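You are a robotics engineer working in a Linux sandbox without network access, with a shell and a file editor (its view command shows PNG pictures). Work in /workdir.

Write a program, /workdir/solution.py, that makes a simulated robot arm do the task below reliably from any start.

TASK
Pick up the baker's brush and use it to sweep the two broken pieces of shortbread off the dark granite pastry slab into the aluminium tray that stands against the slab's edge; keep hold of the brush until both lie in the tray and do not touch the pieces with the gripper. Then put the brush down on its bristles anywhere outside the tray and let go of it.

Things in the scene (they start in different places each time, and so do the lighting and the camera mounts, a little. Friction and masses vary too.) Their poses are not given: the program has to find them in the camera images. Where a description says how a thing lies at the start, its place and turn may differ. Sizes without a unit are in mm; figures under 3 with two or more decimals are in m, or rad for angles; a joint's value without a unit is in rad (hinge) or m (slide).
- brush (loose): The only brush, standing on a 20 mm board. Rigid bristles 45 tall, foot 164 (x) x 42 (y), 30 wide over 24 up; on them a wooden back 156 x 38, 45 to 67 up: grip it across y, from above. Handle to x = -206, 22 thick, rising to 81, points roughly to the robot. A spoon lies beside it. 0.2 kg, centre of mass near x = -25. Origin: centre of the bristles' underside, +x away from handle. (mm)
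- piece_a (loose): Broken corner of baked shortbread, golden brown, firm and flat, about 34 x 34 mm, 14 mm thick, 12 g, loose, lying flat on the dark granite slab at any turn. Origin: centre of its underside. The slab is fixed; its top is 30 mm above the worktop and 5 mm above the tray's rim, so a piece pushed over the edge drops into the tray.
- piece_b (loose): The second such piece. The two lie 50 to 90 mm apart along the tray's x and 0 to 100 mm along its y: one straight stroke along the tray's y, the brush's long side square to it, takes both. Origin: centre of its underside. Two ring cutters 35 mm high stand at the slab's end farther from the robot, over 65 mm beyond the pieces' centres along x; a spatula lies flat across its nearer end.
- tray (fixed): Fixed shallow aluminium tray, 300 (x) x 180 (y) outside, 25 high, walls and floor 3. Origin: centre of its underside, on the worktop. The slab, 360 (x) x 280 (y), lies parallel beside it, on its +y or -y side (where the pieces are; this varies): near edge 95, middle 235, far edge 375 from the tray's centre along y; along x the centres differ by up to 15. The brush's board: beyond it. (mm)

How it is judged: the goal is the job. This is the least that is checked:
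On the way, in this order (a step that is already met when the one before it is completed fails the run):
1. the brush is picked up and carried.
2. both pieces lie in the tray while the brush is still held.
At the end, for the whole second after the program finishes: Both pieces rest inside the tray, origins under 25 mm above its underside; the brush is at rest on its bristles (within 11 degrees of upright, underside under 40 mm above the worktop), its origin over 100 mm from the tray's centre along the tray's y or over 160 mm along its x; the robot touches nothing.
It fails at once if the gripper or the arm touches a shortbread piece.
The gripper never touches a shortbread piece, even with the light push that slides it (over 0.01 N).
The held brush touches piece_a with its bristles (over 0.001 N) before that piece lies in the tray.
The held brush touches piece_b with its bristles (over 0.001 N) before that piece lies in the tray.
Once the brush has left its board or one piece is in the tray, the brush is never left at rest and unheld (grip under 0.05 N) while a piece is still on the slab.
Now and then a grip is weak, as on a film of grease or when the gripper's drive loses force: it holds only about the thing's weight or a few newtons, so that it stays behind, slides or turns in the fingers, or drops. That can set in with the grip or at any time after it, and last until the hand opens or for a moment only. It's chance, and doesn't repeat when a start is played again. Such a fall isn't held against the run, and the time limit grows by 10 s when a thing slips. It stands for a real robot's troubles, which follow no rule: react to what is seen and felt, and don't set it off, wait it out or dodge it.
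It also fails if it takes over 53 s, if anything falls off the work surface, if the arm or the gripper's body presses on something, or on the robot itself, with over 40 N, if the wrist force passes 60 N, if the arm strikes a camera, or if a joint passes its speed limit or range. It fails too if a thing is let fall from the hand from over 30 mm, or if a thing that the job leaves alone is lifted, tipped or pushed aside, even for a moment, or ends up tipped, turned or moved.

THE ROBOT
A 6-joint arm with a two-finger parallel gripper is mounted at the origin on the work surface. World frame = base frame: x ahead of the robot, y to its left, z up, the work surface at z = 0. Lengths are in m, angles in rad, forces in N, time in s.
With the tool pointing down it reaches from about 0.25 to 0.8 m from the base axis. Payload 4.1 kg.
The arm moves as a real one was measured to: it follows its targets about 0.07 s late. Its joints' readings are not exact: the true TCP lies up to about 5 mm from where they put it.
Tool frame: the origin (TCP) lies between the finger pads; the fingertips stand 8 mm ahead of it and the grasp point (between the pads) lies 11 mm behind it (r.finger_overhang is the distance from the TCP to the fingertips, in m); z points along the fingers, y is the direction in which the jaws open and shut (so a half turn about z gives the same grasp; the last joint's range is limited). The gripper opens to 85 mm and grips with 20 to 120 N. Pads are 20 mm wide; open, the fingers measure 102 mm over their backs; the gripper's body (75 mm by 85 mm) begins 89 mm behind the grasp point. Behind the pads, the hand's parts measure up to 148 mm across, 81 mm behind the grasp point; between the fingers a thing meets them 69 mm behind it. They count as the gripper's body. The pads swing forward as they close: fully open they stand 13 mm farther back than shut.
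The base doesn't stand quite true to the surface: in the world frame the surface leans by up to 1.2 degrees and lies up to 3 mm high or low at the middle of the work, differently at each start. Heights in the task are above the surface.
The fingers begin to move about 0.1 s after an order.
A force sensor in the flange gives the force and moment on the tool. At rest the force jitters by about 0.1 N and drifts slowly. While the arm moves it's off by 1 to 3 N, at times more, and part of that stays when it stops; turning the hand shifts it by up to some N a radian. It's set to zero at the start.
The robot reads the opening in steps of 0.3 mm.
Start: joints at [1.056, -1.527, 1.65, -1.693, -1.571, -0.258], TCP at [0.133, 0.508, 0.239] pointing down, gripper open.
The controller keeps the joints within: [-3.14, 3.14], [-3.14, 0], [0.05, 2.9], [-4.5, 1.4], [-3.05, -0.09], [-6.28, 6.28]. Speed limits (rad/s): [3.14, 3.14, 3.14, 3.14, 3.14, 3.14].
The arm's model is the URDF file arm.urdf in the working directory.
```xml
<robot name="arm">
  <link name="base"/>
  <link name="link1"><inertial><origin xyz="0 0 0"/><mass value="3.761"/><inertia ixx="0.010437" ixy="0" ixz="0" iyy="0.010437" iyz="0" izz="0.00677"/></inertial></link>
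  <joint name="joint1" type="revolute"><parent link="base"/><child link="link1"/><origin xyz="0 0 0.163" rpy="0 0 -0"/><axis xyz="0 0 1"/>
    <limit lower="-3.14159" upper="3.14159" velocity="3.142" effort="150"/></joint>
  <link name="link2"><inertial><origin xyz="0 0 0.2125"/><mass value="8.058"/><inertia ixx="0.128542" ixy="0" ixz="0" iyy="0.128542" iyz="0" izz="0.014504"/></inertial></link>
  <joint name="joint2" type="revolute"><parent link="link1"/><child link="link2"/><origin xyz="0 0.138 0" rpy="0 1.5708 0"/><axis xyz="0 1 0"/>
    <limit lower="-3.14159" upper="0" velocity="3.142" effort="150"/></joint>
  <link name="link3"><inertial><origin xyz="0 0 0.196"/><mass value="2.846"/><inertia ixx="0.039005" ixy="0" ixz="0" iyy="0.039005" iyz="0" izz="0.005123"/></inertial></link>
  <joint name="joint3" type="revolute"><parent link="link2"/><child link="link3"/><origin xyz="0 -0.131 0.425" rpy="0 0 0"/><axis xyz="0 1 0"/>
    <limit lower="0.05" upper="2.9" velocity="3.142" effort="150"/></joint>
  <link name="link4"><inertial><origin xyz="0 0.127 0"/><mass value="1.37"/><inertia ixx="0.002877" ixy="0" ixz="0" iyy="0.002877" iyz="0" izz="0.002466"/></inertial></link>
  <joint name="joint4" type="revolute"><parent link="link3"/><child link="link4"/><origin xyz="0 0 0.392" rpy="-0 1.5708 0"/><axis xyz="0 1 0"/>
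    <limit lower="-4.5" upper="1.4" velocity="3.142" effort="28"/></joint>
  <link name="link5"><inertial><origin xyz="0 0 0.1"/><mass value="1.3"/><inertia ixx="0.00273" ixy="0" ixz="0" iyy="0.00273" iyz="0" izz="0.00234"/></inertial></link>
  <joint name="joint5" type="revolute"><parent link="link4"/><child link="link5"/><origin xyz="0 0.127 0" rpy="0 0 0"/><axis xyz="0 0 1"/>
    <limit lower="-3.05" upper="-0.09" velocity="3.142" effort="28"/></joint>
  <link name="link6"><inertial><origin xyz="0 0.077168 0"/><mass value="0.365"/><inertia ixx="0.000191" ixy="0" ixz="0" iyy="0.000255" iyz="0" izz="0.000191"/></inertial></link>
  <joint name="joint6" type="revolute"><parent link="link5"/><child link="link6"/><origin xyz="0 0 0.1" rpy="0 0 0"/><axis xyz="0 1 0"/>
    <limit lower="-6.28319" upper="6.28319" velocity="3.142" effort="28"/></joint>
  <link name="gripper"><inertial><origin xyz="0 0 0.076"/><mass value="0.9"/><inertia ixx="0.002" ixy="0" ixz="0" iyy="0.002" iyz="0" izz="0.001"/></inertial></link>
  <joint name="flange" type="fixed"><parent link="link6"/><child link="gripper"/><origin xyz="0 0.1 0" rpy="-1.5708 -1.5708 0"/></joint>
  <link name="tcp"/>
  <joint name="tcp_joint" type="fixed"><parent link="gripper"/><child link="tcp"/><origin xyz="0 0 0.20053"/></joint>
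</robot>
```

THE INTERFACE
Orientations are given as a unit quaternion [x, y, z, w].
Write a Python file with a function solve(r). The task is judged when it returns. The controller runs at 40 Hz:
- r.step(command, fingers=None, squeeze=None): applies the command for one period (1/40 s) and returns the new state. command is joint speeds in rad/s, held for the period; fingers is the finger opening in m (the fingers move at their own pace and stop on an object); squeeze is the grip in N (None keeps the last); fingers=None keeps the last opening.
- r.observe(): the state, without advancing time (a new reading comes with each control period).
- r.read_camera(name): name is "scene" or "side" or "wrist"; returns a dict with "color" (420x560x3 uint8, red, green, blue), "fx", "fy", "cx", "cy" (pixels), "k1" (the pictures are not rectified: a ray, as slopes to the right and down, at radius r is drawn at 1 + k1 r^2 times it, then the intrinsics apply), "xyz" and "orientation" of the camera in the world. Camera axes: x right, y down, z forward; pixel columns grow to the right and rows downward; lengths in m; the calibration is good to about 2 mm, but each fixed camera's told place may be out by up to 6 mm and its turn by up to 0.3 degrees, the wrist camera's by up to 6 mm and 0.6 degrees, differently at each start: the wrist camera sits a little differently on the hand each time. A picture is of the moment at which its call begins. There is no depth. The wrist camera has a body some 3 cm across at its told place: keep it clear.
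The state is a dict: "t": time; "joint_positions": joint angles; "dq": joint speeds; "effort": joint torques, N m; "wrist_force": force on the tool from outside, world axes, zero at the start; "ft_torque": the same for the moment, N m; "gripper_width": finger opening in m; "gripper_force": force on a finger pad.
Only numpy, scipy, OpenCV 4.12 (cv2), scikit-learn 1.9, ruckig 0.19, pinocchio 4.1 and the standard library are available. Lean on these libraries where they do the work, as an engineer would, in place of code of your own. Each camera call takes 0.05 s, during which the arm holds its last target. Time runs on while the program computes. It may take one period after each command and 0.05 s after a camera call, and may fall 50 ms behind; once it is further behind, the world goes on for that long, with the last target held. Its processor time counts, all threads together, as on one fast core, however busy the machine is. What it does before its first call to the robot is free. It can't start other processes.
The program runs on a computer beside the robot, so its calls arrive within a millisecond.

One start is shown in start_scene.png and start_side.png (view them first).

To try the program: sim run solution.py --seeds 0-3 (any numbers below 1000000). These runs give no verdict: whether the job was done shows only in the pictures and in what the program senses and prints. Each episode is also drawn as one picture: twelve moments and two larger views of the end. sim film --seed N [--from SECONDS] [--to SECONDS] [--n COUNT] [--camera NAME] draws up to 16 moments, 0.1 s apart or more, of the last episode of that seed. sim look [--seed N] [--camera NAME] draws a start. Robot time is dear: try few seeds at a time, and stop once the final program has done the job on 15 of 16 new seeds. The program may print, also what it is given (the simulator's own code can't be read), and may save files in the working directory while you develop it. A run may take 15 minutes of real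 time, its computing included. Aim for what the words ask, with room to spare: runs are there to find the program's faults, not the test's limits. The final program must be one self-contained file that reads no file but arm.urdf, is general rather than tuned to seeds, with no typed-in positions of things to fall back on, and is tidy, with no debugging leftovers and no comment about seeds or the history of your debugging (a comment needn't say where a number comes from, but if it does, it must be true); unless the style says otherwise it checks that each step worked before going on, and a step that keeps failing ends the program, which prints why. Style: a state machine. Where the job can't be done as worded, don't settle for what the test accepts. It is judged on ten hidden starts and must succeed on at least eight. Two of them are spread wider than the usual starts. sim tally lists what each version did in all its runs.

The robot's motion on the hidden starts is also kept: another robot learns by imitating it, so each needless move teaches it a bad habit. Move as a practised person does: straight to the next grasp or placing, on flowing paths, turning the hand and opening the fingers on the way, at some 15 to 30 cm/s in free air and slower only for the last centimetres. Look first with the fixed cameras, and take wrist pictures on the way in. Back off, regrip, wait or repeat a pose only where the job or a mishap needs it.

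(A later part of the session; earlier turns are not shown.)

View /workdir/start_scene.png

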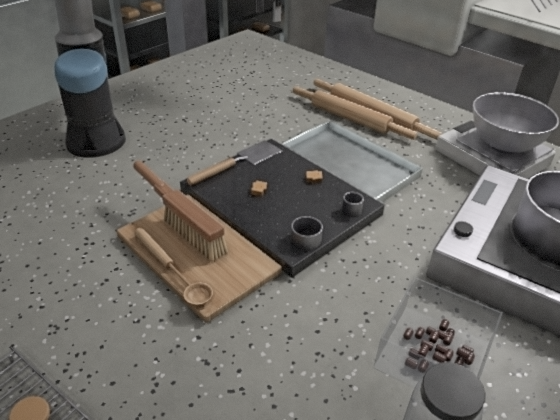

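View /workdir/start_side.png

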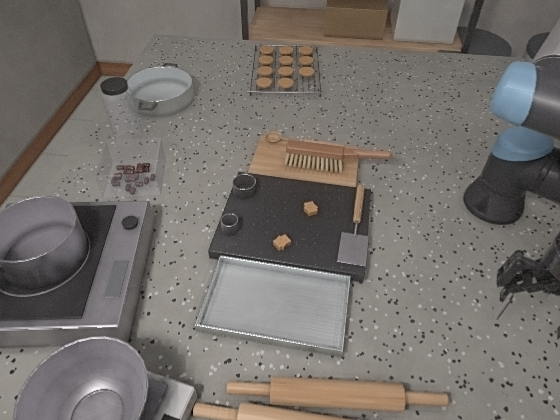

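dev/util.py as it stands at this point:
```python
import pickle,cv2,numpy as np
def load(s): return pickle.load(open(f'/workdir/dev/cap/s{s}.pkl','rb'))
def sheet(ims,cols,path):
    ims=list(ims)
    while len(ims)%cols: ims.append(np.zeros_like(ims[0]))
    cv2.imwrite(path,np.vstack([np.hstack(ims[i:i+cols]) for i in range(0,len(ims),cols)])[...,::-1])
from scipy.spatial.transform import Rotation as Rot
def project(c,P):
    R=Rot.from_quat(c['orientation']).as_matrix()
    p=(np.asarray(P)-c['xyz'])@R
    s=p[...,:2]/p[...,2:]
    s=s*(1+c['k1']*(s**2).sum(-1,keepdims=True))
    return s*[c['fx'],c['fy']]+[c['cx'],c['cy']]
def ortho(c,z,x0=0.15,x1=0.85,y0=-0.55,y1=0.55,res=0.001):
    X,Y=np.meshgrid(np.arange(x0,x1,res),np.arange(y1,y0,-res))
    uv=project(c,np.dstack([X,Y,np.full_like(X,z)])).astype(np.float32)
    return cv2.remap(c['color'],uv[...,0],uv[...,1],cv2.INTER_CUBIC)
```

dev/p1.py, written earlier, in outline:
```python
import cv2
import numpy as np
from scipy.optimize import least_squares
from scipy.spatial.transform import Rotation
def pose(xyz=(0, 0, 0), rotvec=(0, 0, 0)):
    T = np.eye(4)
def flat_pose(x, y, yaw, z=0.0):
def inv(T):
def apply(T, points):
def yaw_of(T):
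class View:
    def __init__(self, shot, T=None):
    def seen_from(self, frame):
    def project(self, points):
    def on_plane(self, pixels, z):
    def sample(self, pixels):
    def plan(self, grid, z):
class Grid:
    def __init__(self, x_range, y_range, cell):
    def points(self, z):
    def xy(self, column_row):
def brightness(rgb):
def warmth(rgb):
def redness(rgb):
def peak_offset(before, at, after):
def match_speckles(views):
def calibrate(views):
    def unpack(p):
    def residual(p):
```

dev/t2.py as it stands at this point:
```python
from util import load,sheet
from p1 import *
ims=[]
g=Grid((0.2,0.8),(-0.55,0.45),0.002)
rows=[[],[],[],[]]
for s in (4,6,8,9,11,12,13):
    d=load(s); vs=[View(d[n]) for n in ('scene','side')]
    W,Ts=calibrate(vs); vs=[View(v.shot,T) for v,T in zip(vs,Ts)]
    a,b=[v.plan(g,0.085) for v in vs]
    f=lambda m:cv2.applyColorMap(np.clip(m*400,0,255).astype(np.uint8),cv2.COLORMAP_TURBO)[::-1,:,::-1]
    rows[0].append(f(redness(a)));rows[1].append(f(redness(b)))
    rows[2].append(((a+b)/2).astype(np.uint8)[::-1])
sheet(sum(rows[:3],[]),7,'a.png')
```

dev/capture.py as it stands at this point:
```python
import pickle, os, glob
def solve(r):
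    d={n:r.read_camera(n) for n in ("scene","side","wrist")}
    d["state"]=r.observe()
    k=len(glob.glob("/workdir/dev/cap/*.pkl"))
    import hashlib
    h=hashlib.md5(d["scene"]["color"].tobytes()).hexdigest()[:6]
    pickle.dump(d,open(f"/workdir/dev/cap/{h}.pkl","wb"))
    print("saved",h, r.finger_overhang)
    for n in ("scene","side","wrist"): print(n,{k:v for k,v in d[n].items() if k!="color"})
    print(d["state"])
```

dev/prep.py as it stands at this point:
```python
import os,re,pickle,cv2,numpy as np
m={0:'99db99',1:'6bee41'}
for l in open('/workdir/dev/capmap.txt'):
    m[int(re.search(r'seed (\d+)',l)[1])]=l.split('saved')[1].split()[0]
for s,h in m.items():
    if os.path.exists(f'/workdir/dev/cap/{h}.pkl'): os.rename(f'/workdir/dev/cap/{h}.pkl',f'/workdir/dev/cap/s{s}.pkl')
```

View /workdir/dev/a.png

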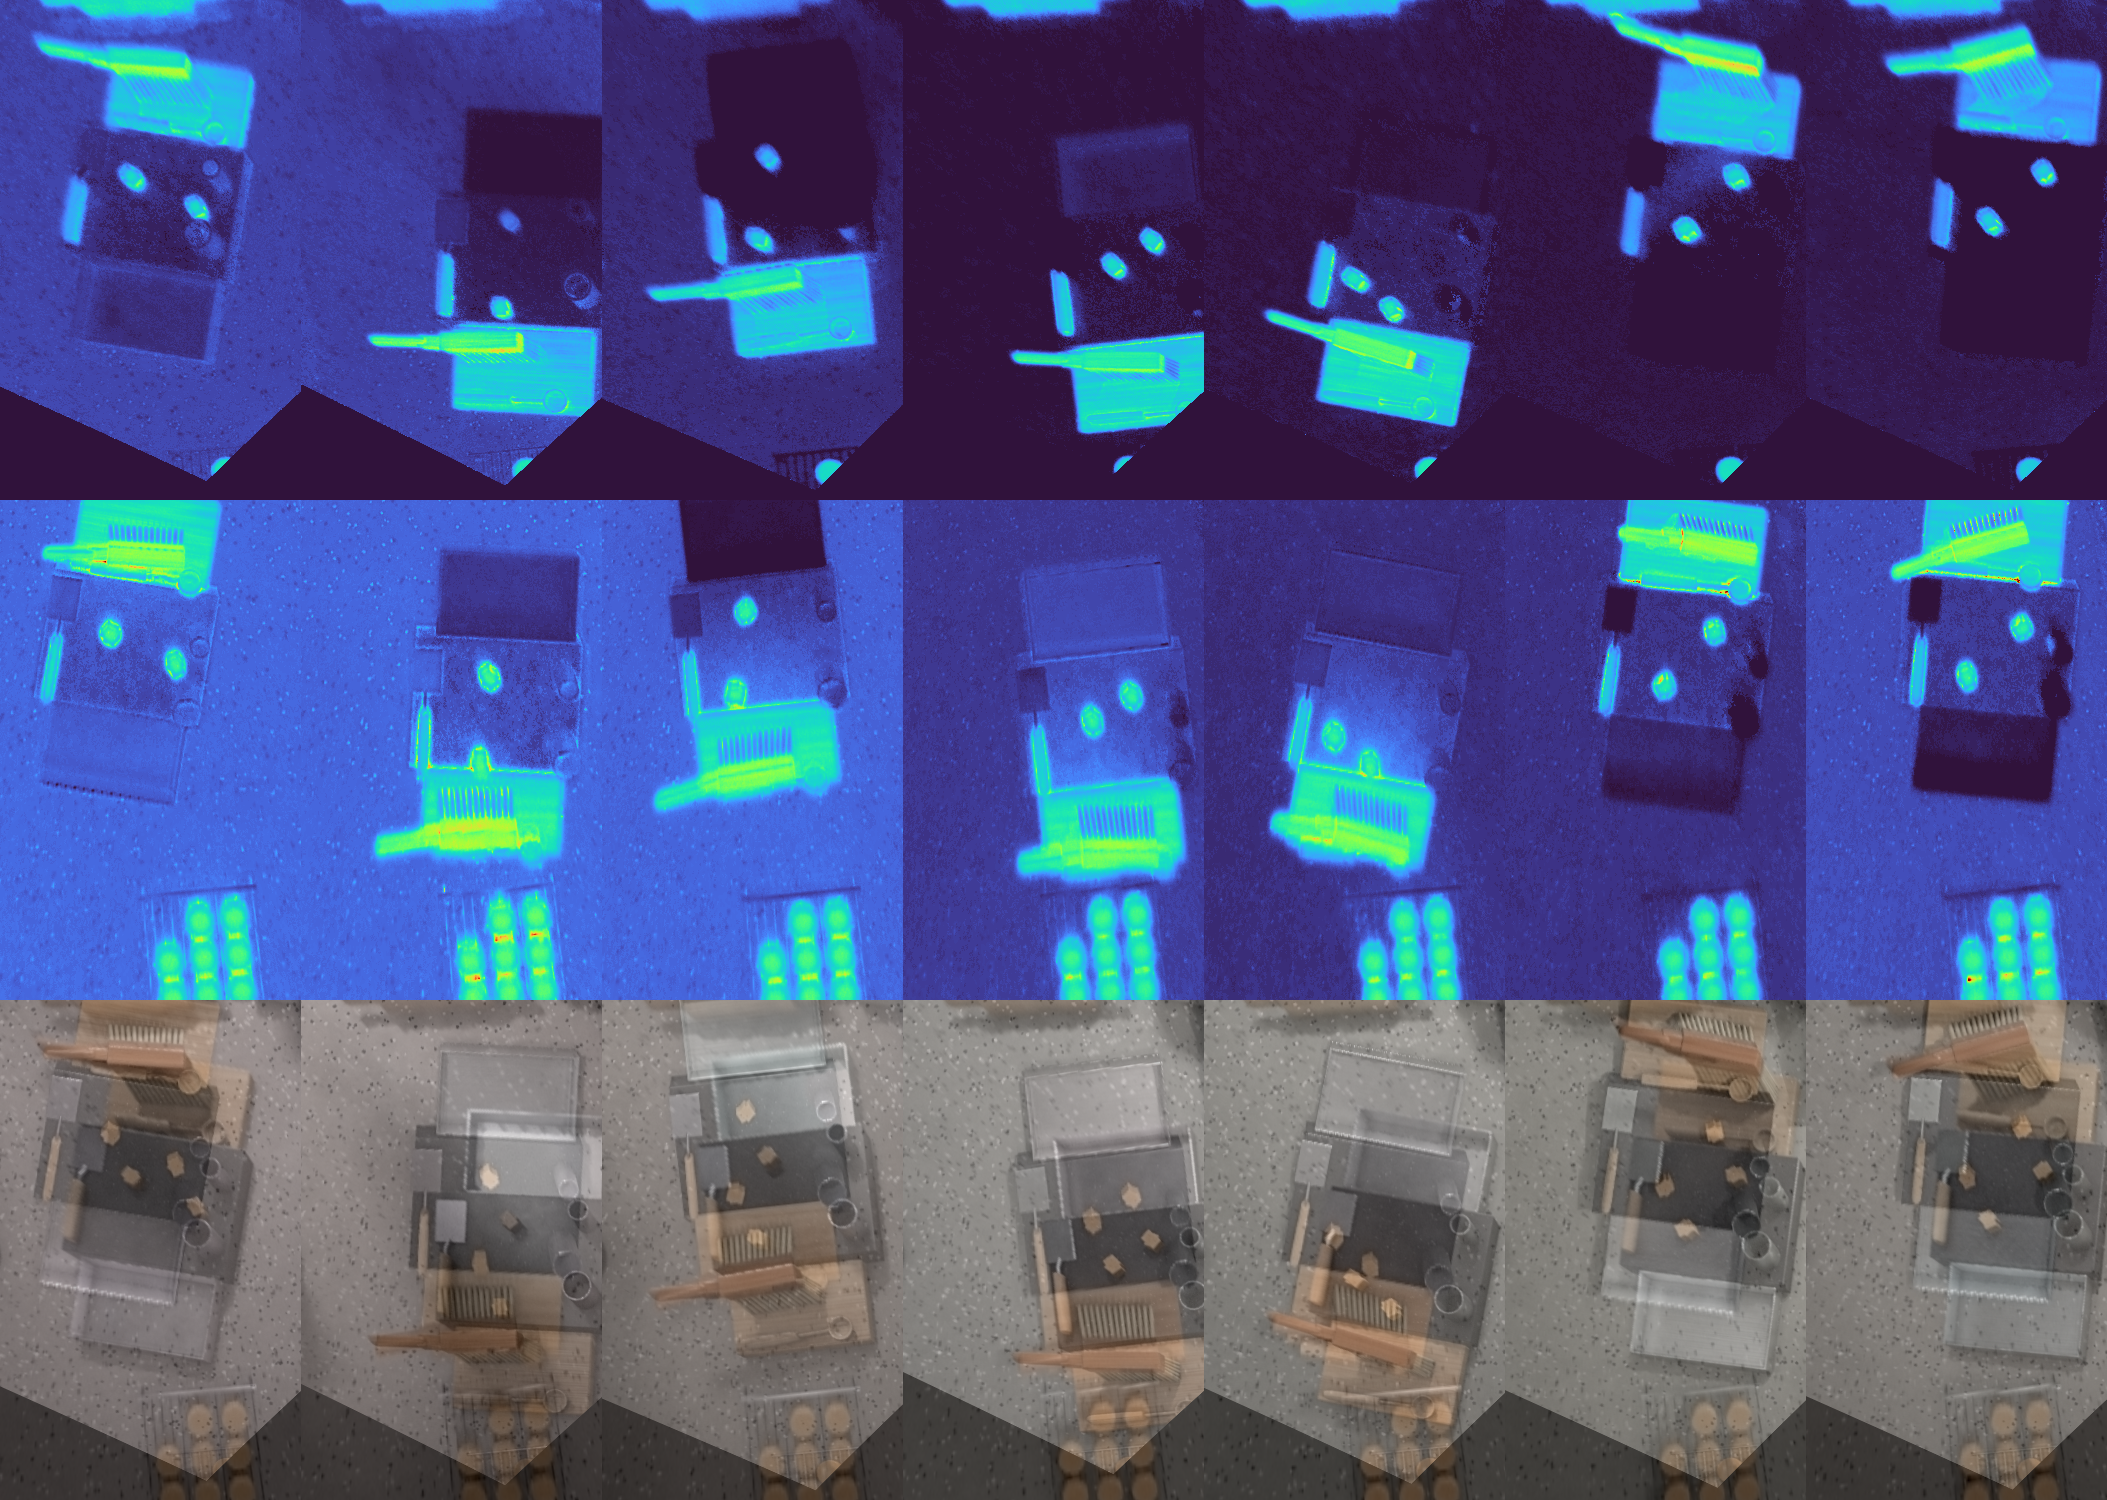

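```bash
cd /workdir/dev; cat > t2.py <<'E'
from util import load,sheet
from p1 import *
g=Grid((0.2,0.8),(-0.55,0.45),0.002)
rows=[[],[],[],[]]
for s in (4,6,8,9,11,12,13):
    d=load(s); vs=[View(d[n]) for n in ('scene','side')]
    W,Ts=calibrate(vs); vs=[View(v.shot,T) for v,T in zip(vs,Ts)]
    f=lambda m:cv2.applyColorMap(np.clip(m*1000+80,0,255).astype(np.uint8),cv2.COLORMAP_TURBO)[:,:,::-1]
    for i,v in enumerate(vs):
        a=v.image.astype(np.float32); w=np.median(v.plan(g,0).reshape(-1,3),0); a*=w.mean()/w
        uv=v.project([0.5,0.3 if s in(4,12,13) else -0.28,0.05]).astype(int)
        c=lambda m:cv2.resize(cv2.getRectSubPix(np.ascontiguousarray(m),(200,150),tuple(map(float,uv))),None,fx=1.5,fy=1.5)
        rows[2*i].append(c(f(redness(a)-0.42*warmth(a))));rows[2*i+1].append(c(v.image))
sheet(sum(rows,[]),7,'a.png')
E
python t2.py
```

View /workdir/dev/a.png

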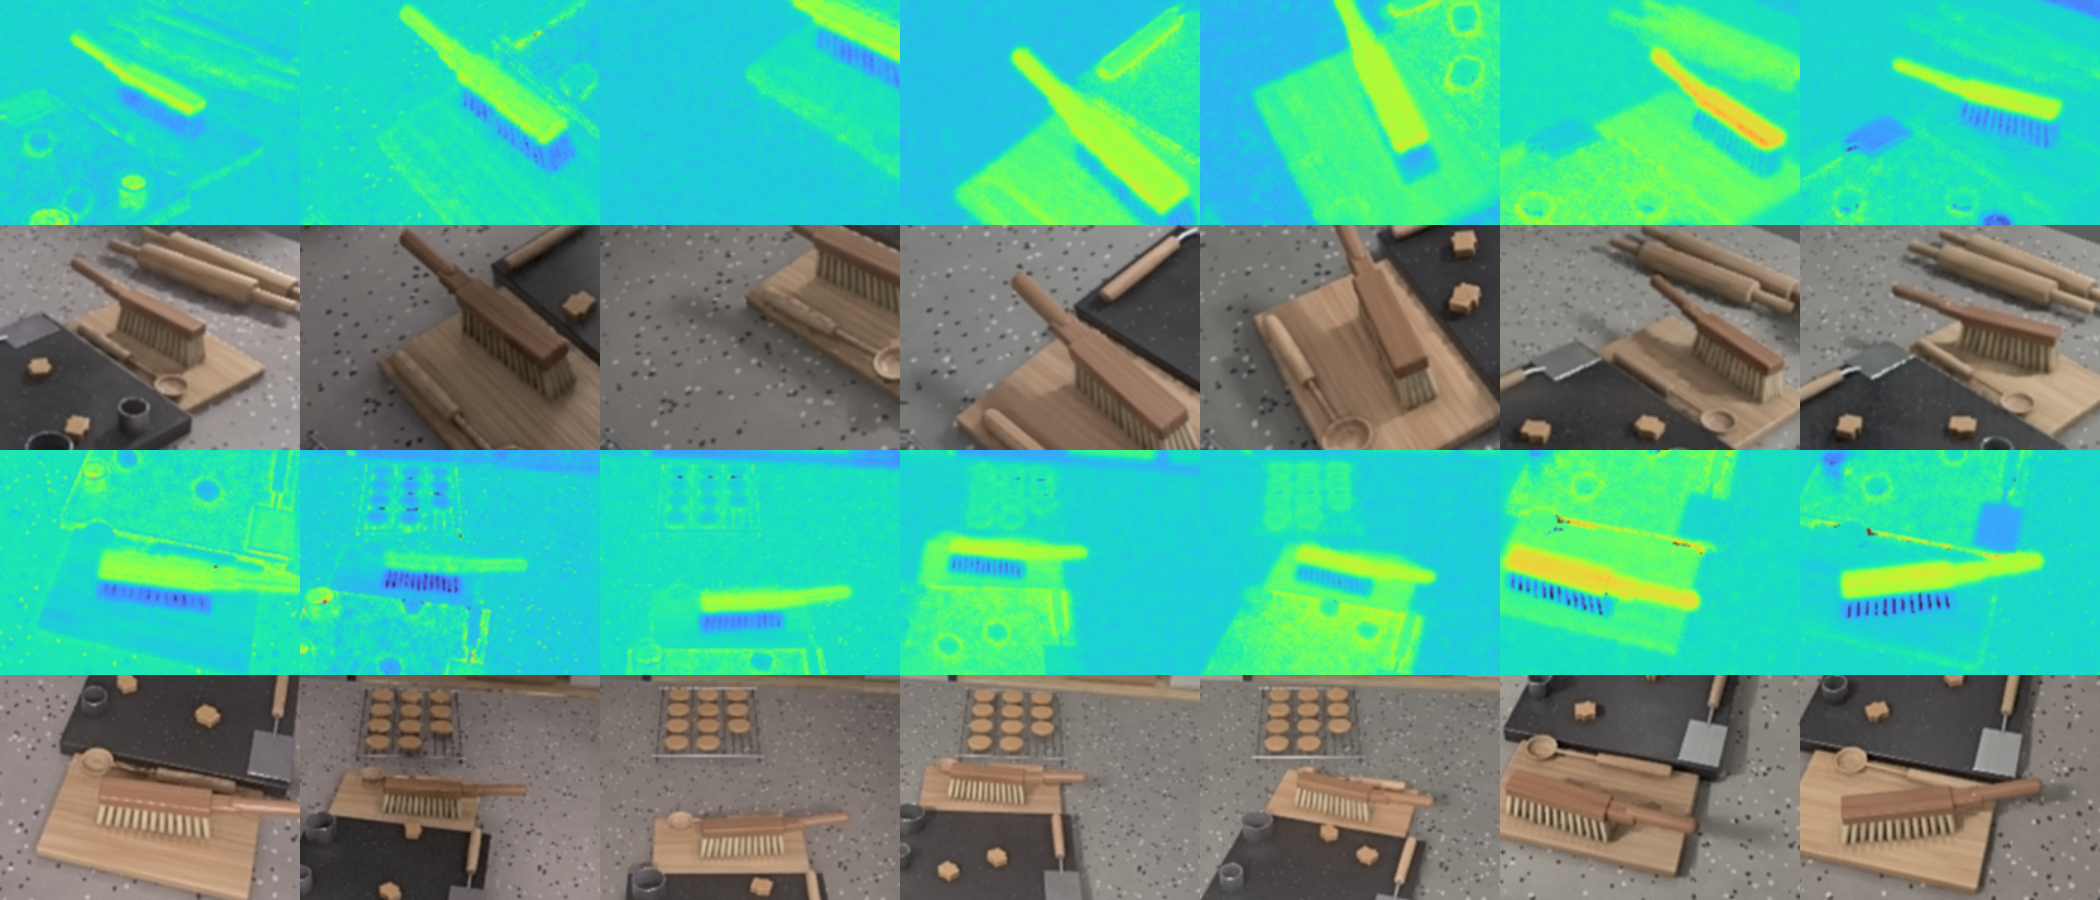

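```bash
cd /workdir/dev; cat > p2.py <<'E'
from p1 import *
import itertools
SLAB_HALF = np.array([0.180, 0.140])
SLAB_TOP = 0.030
BOARD_TOP = 0.020

def gold(rgb):
    """High on wood and shortbread, near zero on stone and metal."""
    return rgb[..., 0] - rgb[..., 2]


def rust(rgb):
    """High on the brush's back and handle, low on yellower wood and on grey."""
    return rgb[..., 0] - rgb[..., 1] - 0.4 * gold(rgb)


def darkness(rgb):
    return -brightness(rgb)


def box(x, y, z):
    return np.array(list(itertools.product(x, y, z)))


def rod(start, end, radius):
    """Corners of a round rod that runs roughly along x."""
    a = np.linspace(0, 2 * np.pi, 12, endpoint=False)
    ring = radius * np.column_stack([0 * a, np.cos(a), np.sin(a)])
    return np.vstack([ring + start, ring + end])


SLAB_SHAPE = [box((-0.18, 0.18), (-0.14, 0.14), (0, SLAB_TOP))]
BRUSH_SHAPE = [box((-0.078, 0.078), (-0.019, 0.019), (0.045, 0.067)),
               rod((-0.115, 0, 0.059), (-0.204, 0, 0.070), 0.011),
               box((-0.118, -0.070), (-0.014, 0.014), (0.047, 0.066))]


def outline(view, shape, T, spacing):
    """Points on the silhouette of a union of convex solids, and the outward normals in the picture."""
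    corners = [view.project(apply(T, solid)).astype(np.float32) for solid in shape]
    hulls = [cv2.convexHull(c, returnPoints=False).ravel() for c in corners]
    points, normals = [], []
    for k, (solid, px, hull) in enumerate(zip(shape, corners, hulls)):
        others = [c[h] for j, (c, h) in enumerate(zip(corners, hulls)) if j != k]
        for a, b in zip(hull, np.roll(hull, -1)):
            along = px[b] - px[a]
            length = np.hypot(*along)
            count = int(length / spacing + 0.5)
            for s in (np.arange(count) + 0.5) / max(count, 1):
                spot = tuple(map(float, px[a] + s * along))
                if all(cv2.pointPolygonTest(o, spot, True) < -1 for o in others):
                    points.append(solid[a] + s * (solid[b] - solid[a]))
                    normals.append((along[1] / length, -along[0] / length))
    return np.array(points).reshape(-1, 3), np.array(normals).reshape(-1, 2)


def find_edges(view, pixels, normals, feature, reach):
    """Along each normal, how far off and how large the feature's steepest fall is."""
    steps = np.arange(-reach - 2, reach + 2.1, 0.5)
    line = pixels[:, None] + steps[:, None] * normals[:, None]
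    side = normals[:, None, ::-1] * (1, -1)
    profile = sum(feature(view.sample(line + k * side)) for k in (-1.5, 0, 1.5)) / 3
    fall = cv2.GaussianBlur(profile[:, :-6] - profile[:, 6:], (5, 1), 1.0)
    best = fall[:, 1:-1].argmax(1) + 1
    rows = np.arange(len(best))
    offset = steps[best + 3] + 0.5 * peak_offset(fall[rows, best - 1], fall[rows, best], fall[rows, best + 1])
    size = np.array(view.image.shape[1::-1])
    inside = ((line > 1) & (line < size - 2)).all((1, 2))
    return offset, fall[rows, best] * inside


def fit_outline(views, shape, T, feature, contrast, free, reaches, use=None, spacing=4):
    """Moves pose T along its `free` axes (x, y, z, then the turns) until the shape's
    silhouette lies on the pictures' edges. Also returns the share of it that does."""
    nudges = np.array([pose(e[:3], e[3:]) for e in 1e-4 * np.eye(6)[free]])
    damping = np.diag(1 / np.array([0.02] * 3 + [0.15] * 3)[free] ** 2)
    for reach in reaches:
        slopes, offsets, strengths = [], [], []
        for view in views:
            points, normals = outline(view, shape, T, spacing)
            if use is not None:
                keep = use(points)
                points, normals = points[keep], normals[keep]
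            pixels = view.project(apply(T, points))
            offset, fall = find_edges(view, pixels, normals, feature, reach)
            slopes.append(np.column_stack([((view.project(apply(T @ n, points)) - pixels) * normals).sum(1)
                                           for n in nudges]) / 1e-4)
            offsets.append(offset)
            strengths.append(np.clip(fall / contrast, 0, 1) ** 2)
        J, offset, strength = np.vstack(slopes), np.concatenate(offsets), np.concatenate(strengths)
        step = np.zeros(len(free))
        for scale in np.geomspace(reach, 0.7, 6):
            w = strength / (1 + ((offset - J @ step) / scale) ** 2)
            step = np.linalg.solve(J.T @ (w[:, None] * J) + damping, J.T @ (w * offset))
        move = np.zeros(6)
        move[free] = step
        T = T @ pose(move[:3], move[3:])
    return T, np.mean((strength > 0.25) & (np.abs(offset - J @ step) < 1.5))


FLAT = [0, 1, 5]

def best_placement(image, grid, template, extent, yaws):
    """Position and turn at which template(x, y) correlates best with a plan image."""
    r = np.arange(-int(extent / grid.cell), int(extent / grid.cell) + 1) * grid.cell
    x, y = np.meshgrid(r, r)
    found = []
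    for yaw in yaws:
        c, s = np.cos(yaw), np.sin(yaw)
        kernel = template(c * x + s * y, c * y - s * x).astype(np.float32)
        _, score, _, spot = cv2.minMaxLoc(cv2.filter2D(image, -1, kernel, borderType=cv2.BORDER_REPLICATE))
        found.append((score, *grid.xy(spot), yaw))
    return max(found)


def against_rim(distance, inner, outer):
    """Template that compares a band inside a shape with a band outside, from the signed distance."""
    a, b = (distance <= 0) & (distance > -inner), (distance > 0) & (distance < outer)
    return a / a.sum() - b / b.sum()


def find_slab(views):
    """The slab's frame on the worktop, and the sign of y on the tray's side."""
    grid = Grid((0.15, 0.95), (-0.55, 0.55), 0.006)
    dark = sum(darkness(np.maximum(view.plan(grid, SLAB_TOP), 25)) for view in views)
    template = lambda x, y: against_rim(np.maximum(abs(x) - SLAB_HALF[0], abs(y) - SLAB_HALF[1]), 0.06, 0.04)
    _, x, y, yaw = best_placement(dark, grid, template, 0.29, np.radians(np.arange(-40, 41, 4)))
    unhidden = lambda p: (p[:, 2] > SLAB_TOP - 1e-4) | (abs(p[:, 1]) < SLAB_HALF[1] - 1e-4)
    slab, share = fit_outline(views, SLAB_SHAPE, flat_pose(x, y, yaw), darkness, 0.4, FLAT, (10, 5, 3), unhidden, 6)
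    DBG['slab']=share
    if share < 0.4:
        raise Failure("the slab is not to be seen")
    wood = [sum(gold(view.seen_from(slab).plan(Grid((-0.1, 0.1), ys, 0.005), BOARD_TOP)).mean() for view in views)
            for ys in ((-0.28, -0.17), (0.17, 0.28))]
    return slab, (1 if wood[0] > wood[1] else -1)


def find_brush(views, grid, z, yaws):
    """Pose of the brush, standing at height z somewhere on the grid."""
    tint = np.minimum(*(np.clip(rust(view.plan(grid, z + 0.06)), 0, 15) for view in views))

    def template(x, y):
        back = np.maximum(abs(x) - 0.08, abs(y) - 0.021)
        handle = np.maximum(abs(x + 0.14) - 0.066, abs(y) - 0.013)
        return against_rim(np.minimum(back, handle), 1, 0.025)

    _, x, y, yaw = best_placement(tint, grid, template, 0.24, yaws)
    return fit_outline(views, BRUSH_SHAPE, flat_pose(x, y, yaw, z), rust, 4, FLAT, (6, 3, 2))

def balance(view):
    grid = Grid((0.1, 0.9), (-0.6, 0.6), 0.01)
    rgb=view.plan(grid,0).reshape(-1,3); rgb=rgb[rgb.sum(1)>60]
    g=np.median(rgb/rgb.mean(1,keepdims=True),0)
    view.shot=dict(view.shot,color=(view.image/g).astype(np.float32)); view.image=view.shot['color']
def setup(d):
    vs=[View(d[n]) for n in ('scene','side')]
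    W,Ts=calibrate(vs); vs=[View(v.shot,T) for v,T in zip(vs,Ts)]
    for v in vs: balance(v)
    slab,side=find_slab(vs)
    return [v.seen_from(slab) for v in vs],slab,side
E
cat > t3.py <<'E'
from util import load,sheet
from p2 import *
import time
np.set_printoptions(precision=1,suppress=True,linewidth=200)
A=[];B=[]
for s in range(20):
    d=load(s); t=time.process_time()
    vs,slab,side=setup(d); t1=time.process_time()
    ys=(-0.42,-0.12) if side>0 else (0.12,0.42)
    br,sh=find_brush(vs,Grid((-0.35,0.25),ys,0.004),BOARD_TOP,np.radians(np.arange(-48,49,4)))
    t2=time.process_time()
    b6,_=fit_outline(vs,BRUSH_SHAPE,br,rust,4,list(range(6)),(3,2,2)); e=inv(br)@b6
    print(s,f'{t1-t:.2f} {t2-t1:.2f} {time.process_time()-t2:.3f}',slab[:2,3]*1e3,round(np.degrees(yaw_of(slab)),1),side,round(DBG['slab'],2),'brush',br[:2,3]*1e3,round(np.degrees(yaw_of(br)),1),round(sh,2),e[:3,3]*1e3,np.degrees(cv2.Rodrigues(e[:3,:3])[0].ravel()))
    g=Grid((-0.2,0.2),(-0.2,0.2),0.001)
    A.append(np.clip(sum(v.plan(g,0.033) for v in vs)*0.8,0,255).astype(np.uint8)[::-1])
    if s<10:
      for v in vs:
        c=v.project(apply(br,[-0.06,0,0.05])); im=cv2.resize(cv2.getRectSubPix(np.clip(v.image,0,255).astype(np.uint8),(150,110),tuple(map(float,c))),None,fx=3,fy=3,interpolation=cv2.INTER_CUBIC)
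        for p in v.project(apply(br,outline(v,BRUSH_SHAPE,br,4)[0])): cv2.circle(im,tuple(np.round((p-c+[75,55])*3-0.5).astype(int)),1,(0,255,0),-1)
        B.append(im)
sheet(A,5,'a.png');sheet(B,4,'b.png')
E
OMP_NUM_THREADS=1 python t3.py
```

View /workdir/dev/a.png

View /workdir/dev/b.png

```text
0 0.18 0.05 0.007 [489.9  39.9] -9.5 1 0.78 brush [ -16.8 -220.1] 13.0 0.75 [1.9 9.5 2.1] [10.   0.1 -0.5]
1 0.15 0.05 0.008 [531.  53.] 10.1 -1 0.76 brush [-28.8 228.1] -14.5 0.7 [ -1.6 -14.    3.7] [-14.6   0.7   0.1]
2 0.16 0.07 0.013 [485.3  11.1] -9.0 1 0.84 brush [  39.5 -220.2] -2.8 0.84 [-0.3 11.8  1.7] [11.4  0.6 -0.2]
3 0.20 0.06 0.008 [568.6  84.1] 8.0 -1 0.73 brush [-18.2 239. ] -2.5 0.67 [-2.4  7.2 -0.5] [ 7.3  1.2 -1.1]
4 0.15 0.07 0.012 [449.8 100.5] -9.2 -1 0.74 brush [  3.1 234.7] 4.7 0.77 [ -0.5 -13.2   3.1] [-14.7   0.3   0.8]
5 0.19 0.05 0.007 [552.   32.3] -4.8 1 0.8 brush [ -57.  -226.7] 3.4 0.77 [-0.4 15.5  2.6] [14.9  0.6 -0.3]
6 0.15 0.06 0.008 [626.7 -30.7] -2.6 1 0.44 brush [ -64.3 -203.7] 3.6 0.74 [-0.6  9.7  1.7] [ 9.5  0.4 -0.3]
7 0.16 0.05 0.007 [535.6 -34. ] 0.3 1 0.81 brush [  31.6 -216.3] 3.8 0.76 [-0.4 12.   2. ] [11.7  0.4 -0.3]
8 0.14 0.05 0.008 [517.7 108.3] 6.6 1 0.76 brush [ -28.3 -218.2] 2.5 0.72 [ -2.4 -16.8   4.9] [-17.6  -0.3   1. ]
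9 0.15 0.05 0.008 [617.4 -66. ] 6.5 1 0.86 brush [  -7.2 -204.7] -7.1 0.69 [0.4 8.4 2. ] [ 9.5  0.  -0.6]
10 0.14 0.05 0.007 [506.1  80.9] 3.1 1 0.79 brush [  54.4 -213.9] -11.8 0.68 [-1.5 14.4  3.3] [14.1  0.3 -0.3]
11 0.15 0.05 0.007 [546.3 -40.6] -10.6 1 0.78 brush [  22.6 -201.7] -6.0 0.62 [2.3 5.8 3. ] [ 6.5 -0.3 -0.4]
12 0.15 0.05 0.008 [562.7  74.6] -7.3 -1 0.75 brush [ 32.3 277.9] -4.8 0.61 [ -1.2 -15.6   4.5] [-18.1   0.4   1.3]
13 0.15 0.05 0.008 [576.8  97.9] -5.5 -1 0.76 brush [-32.7 258.7] 20.9 0.7 [ -1.4 -12.1   2.5] [-12.6   0.7   0.3]
14 0.15 0.05 0.008 [500.3  20.6] 8.4 1 0.9 brush [  -9.9 -231. ] 8.4 0.71 [-1.2 13.   1.1] [13.   1.  -0.2]
15 0.15 0.07 0.012 [520.3 149.2] -10.6 1 0.82 brush [  53.1 -228. ] 2.9 0.73 [-0.4 16.7  3.3] [16.   0.5 -0.5]
16 0.21 0.07 0.007 [540.1  56.4] -3.4 -1 0.73 brush [ 43.8 267.7] -15.3 0.68 [  0.4 -16.6   3.6] [-18.8   0.9   1. ]
17 0.15 0.05 0.007 [600.3 -26.5] -2.7 1 0.53 brush [ -54.5 -212.8] 10.5 0.7 [-2.  15.4  1.6] [14.4  0.9 -0.4]
18 0.14 0.05 0.007 [567.8 -41.9] -9.7 1 0.79 brush [   2.1 -214.8] 17.9 0.73 [-0.3 14.8  3.2] [14.7  0.4 -0.4]
19 0.17 0.08 0.013 [574.7  33.1] -9.8 1 0.77 brush [   3.3 -205.6] -3.3 0.75 [ 1.6 13.6  2.8] [13.1  0.2 -0.4]
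```

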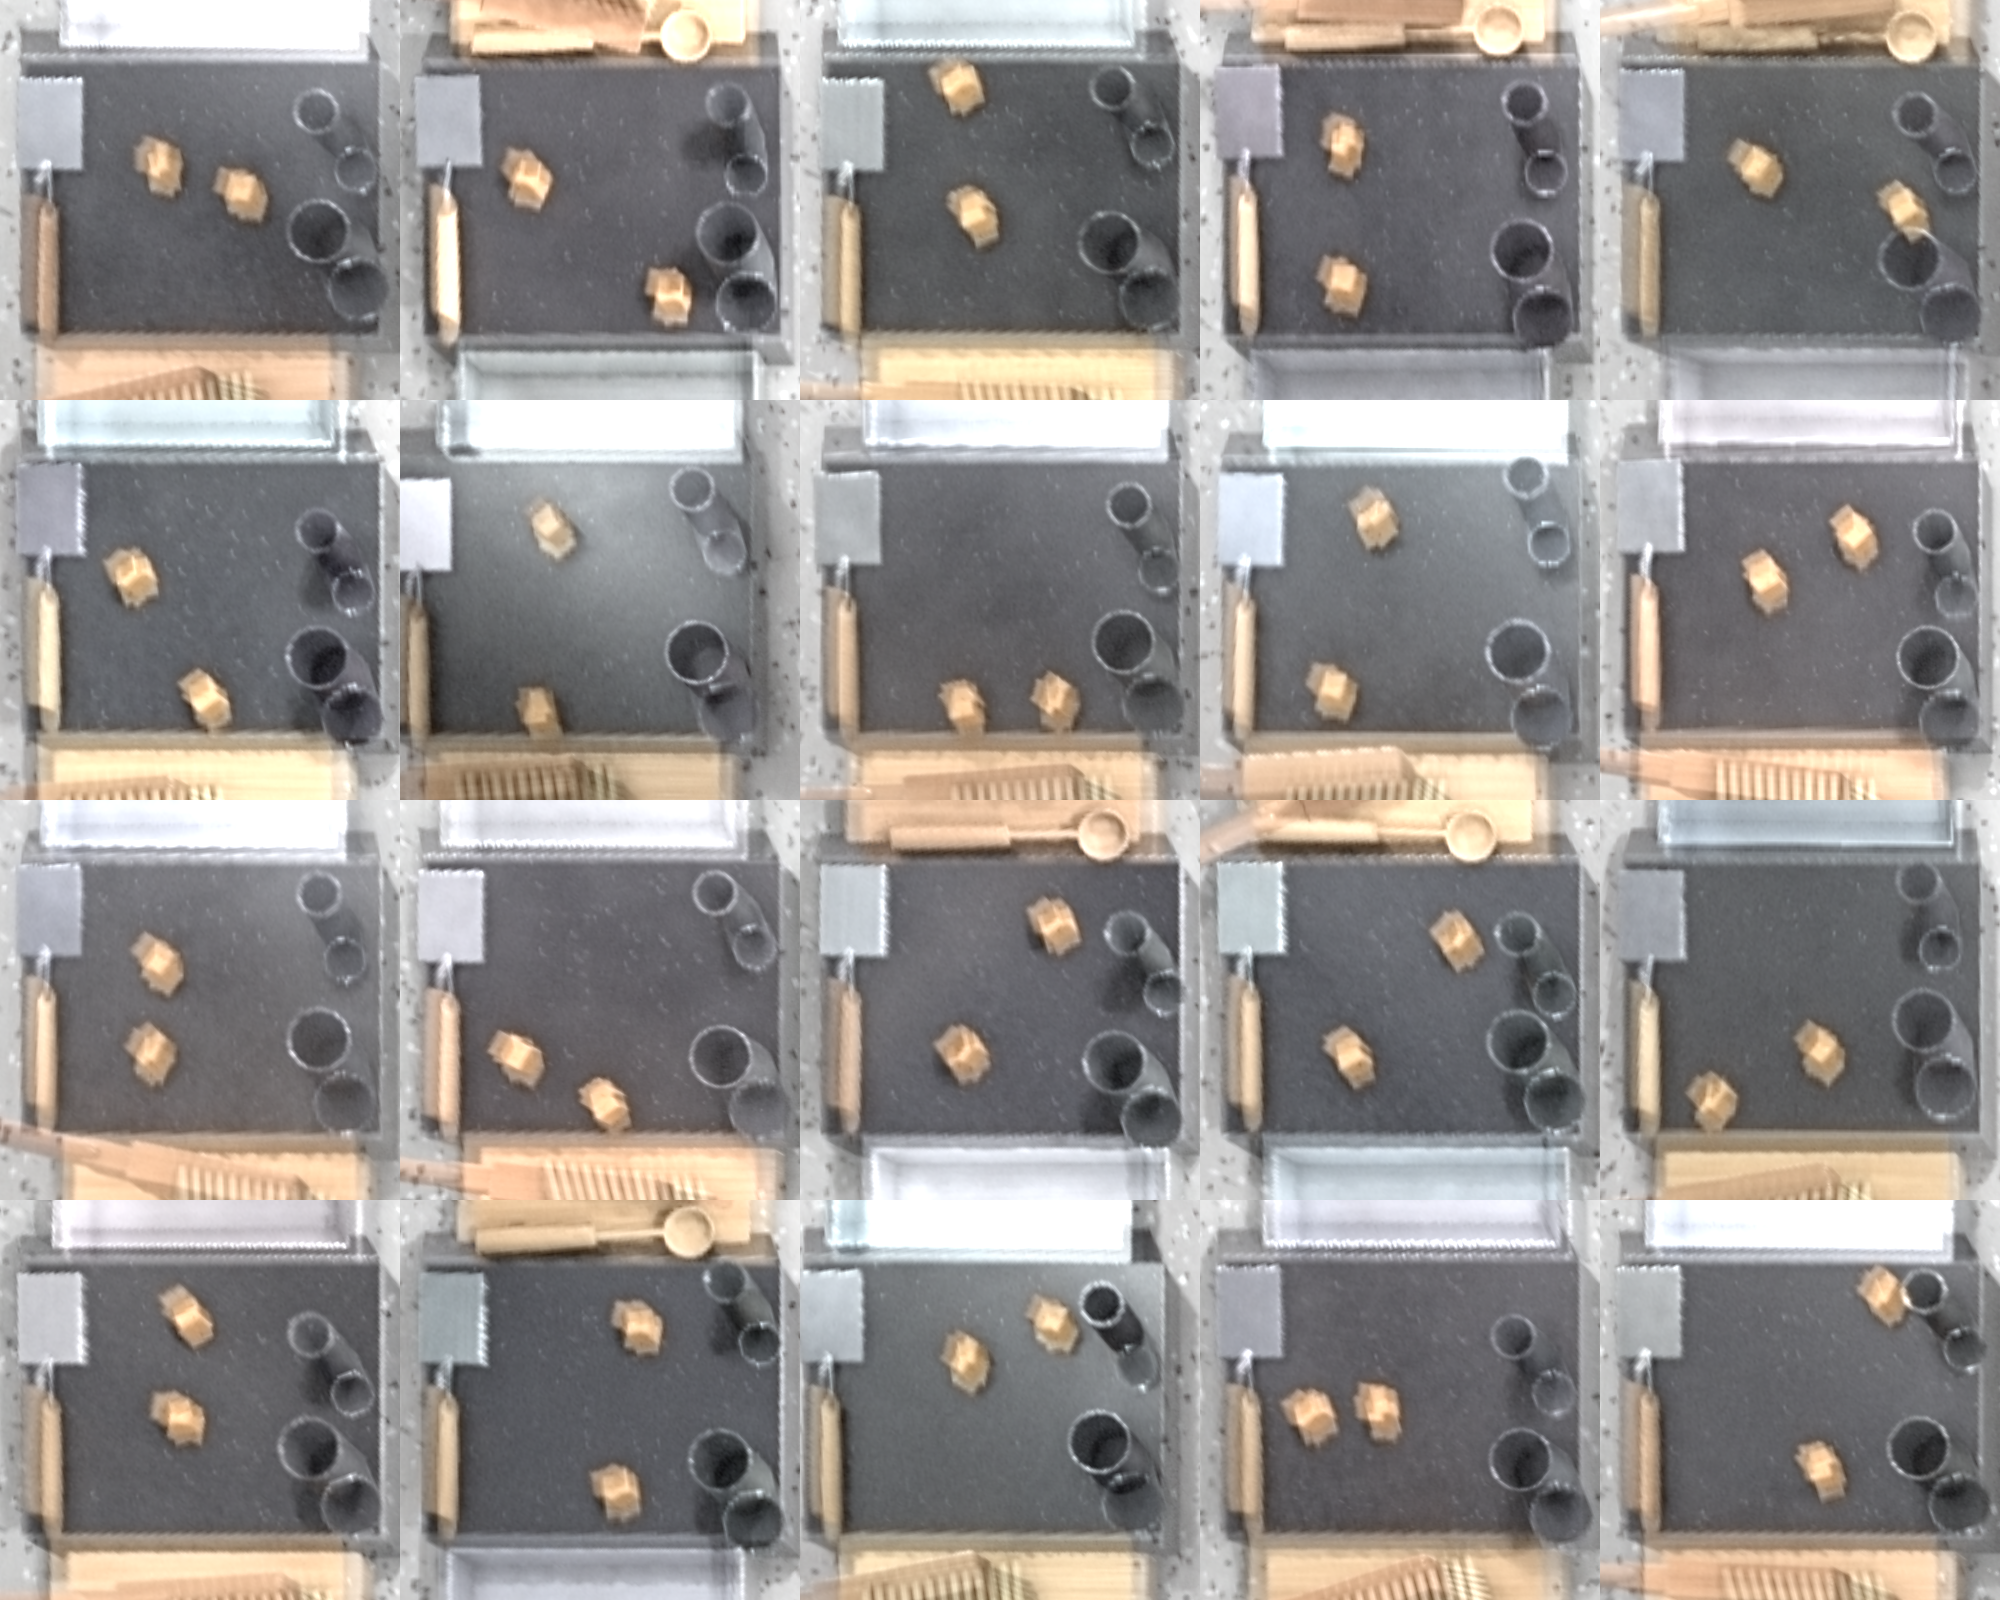

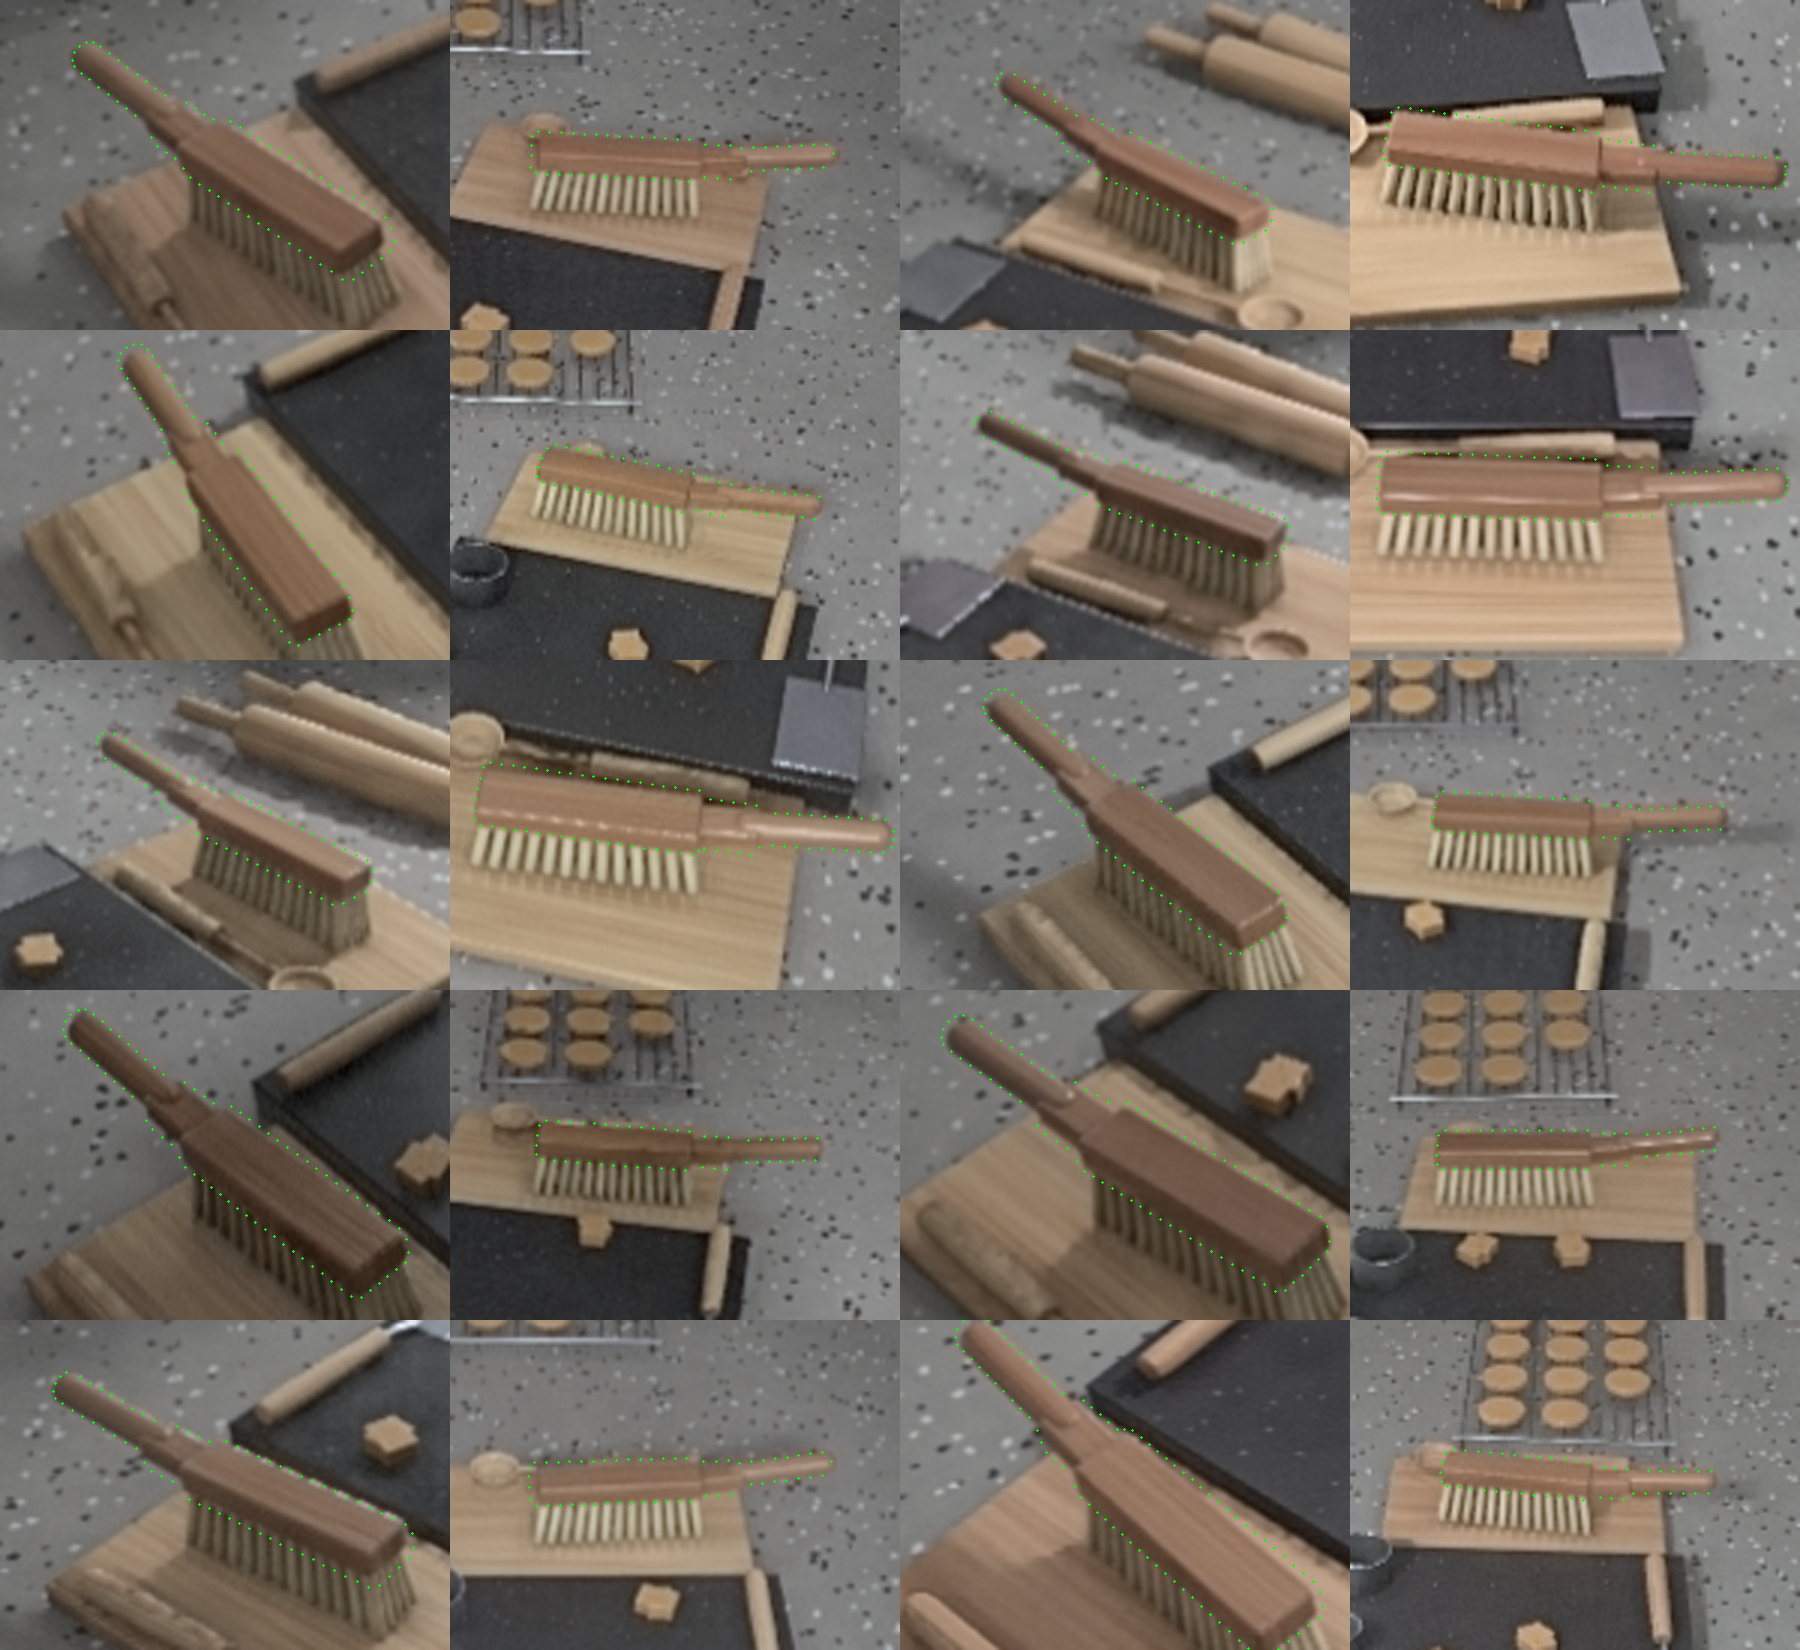

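```bash
cd /workdir; sim run dev/capture.py --seeds 20-49 | grep -E "seed|saved" | paste - - > dev/capmap.txt; python dev/prep.py; cd dev; cat > t4.py <<'E'
from util import load,sheet
from p2 import *
A=[]
for s in (12,16):
    vs,slab,side=setup(load(s))
    g=Grid((-0.15,0.15),(0.12,0.22),0.0005)
    for z in (0.026,0.030,0.034,0.038,0.042):
        a,b=[v.plan(g,z).mean(2) for v in vs]; a=a/a.mean()*130;b=b/b.mean()*130
        A.append(np.clip(np.dstack([a,b,b]),0,255).astype(np.uint8)[::-1])
    for v in vs: A.append(np.clip(v.plan(g,0.03)*1.3,0,255).astype(np.uint8)[::-1])
sheet([A[i+7*j] for i in range(7) for j in range(2)],2,'a.png')
E
python t4.py
```

View /workdir/dev/a.png

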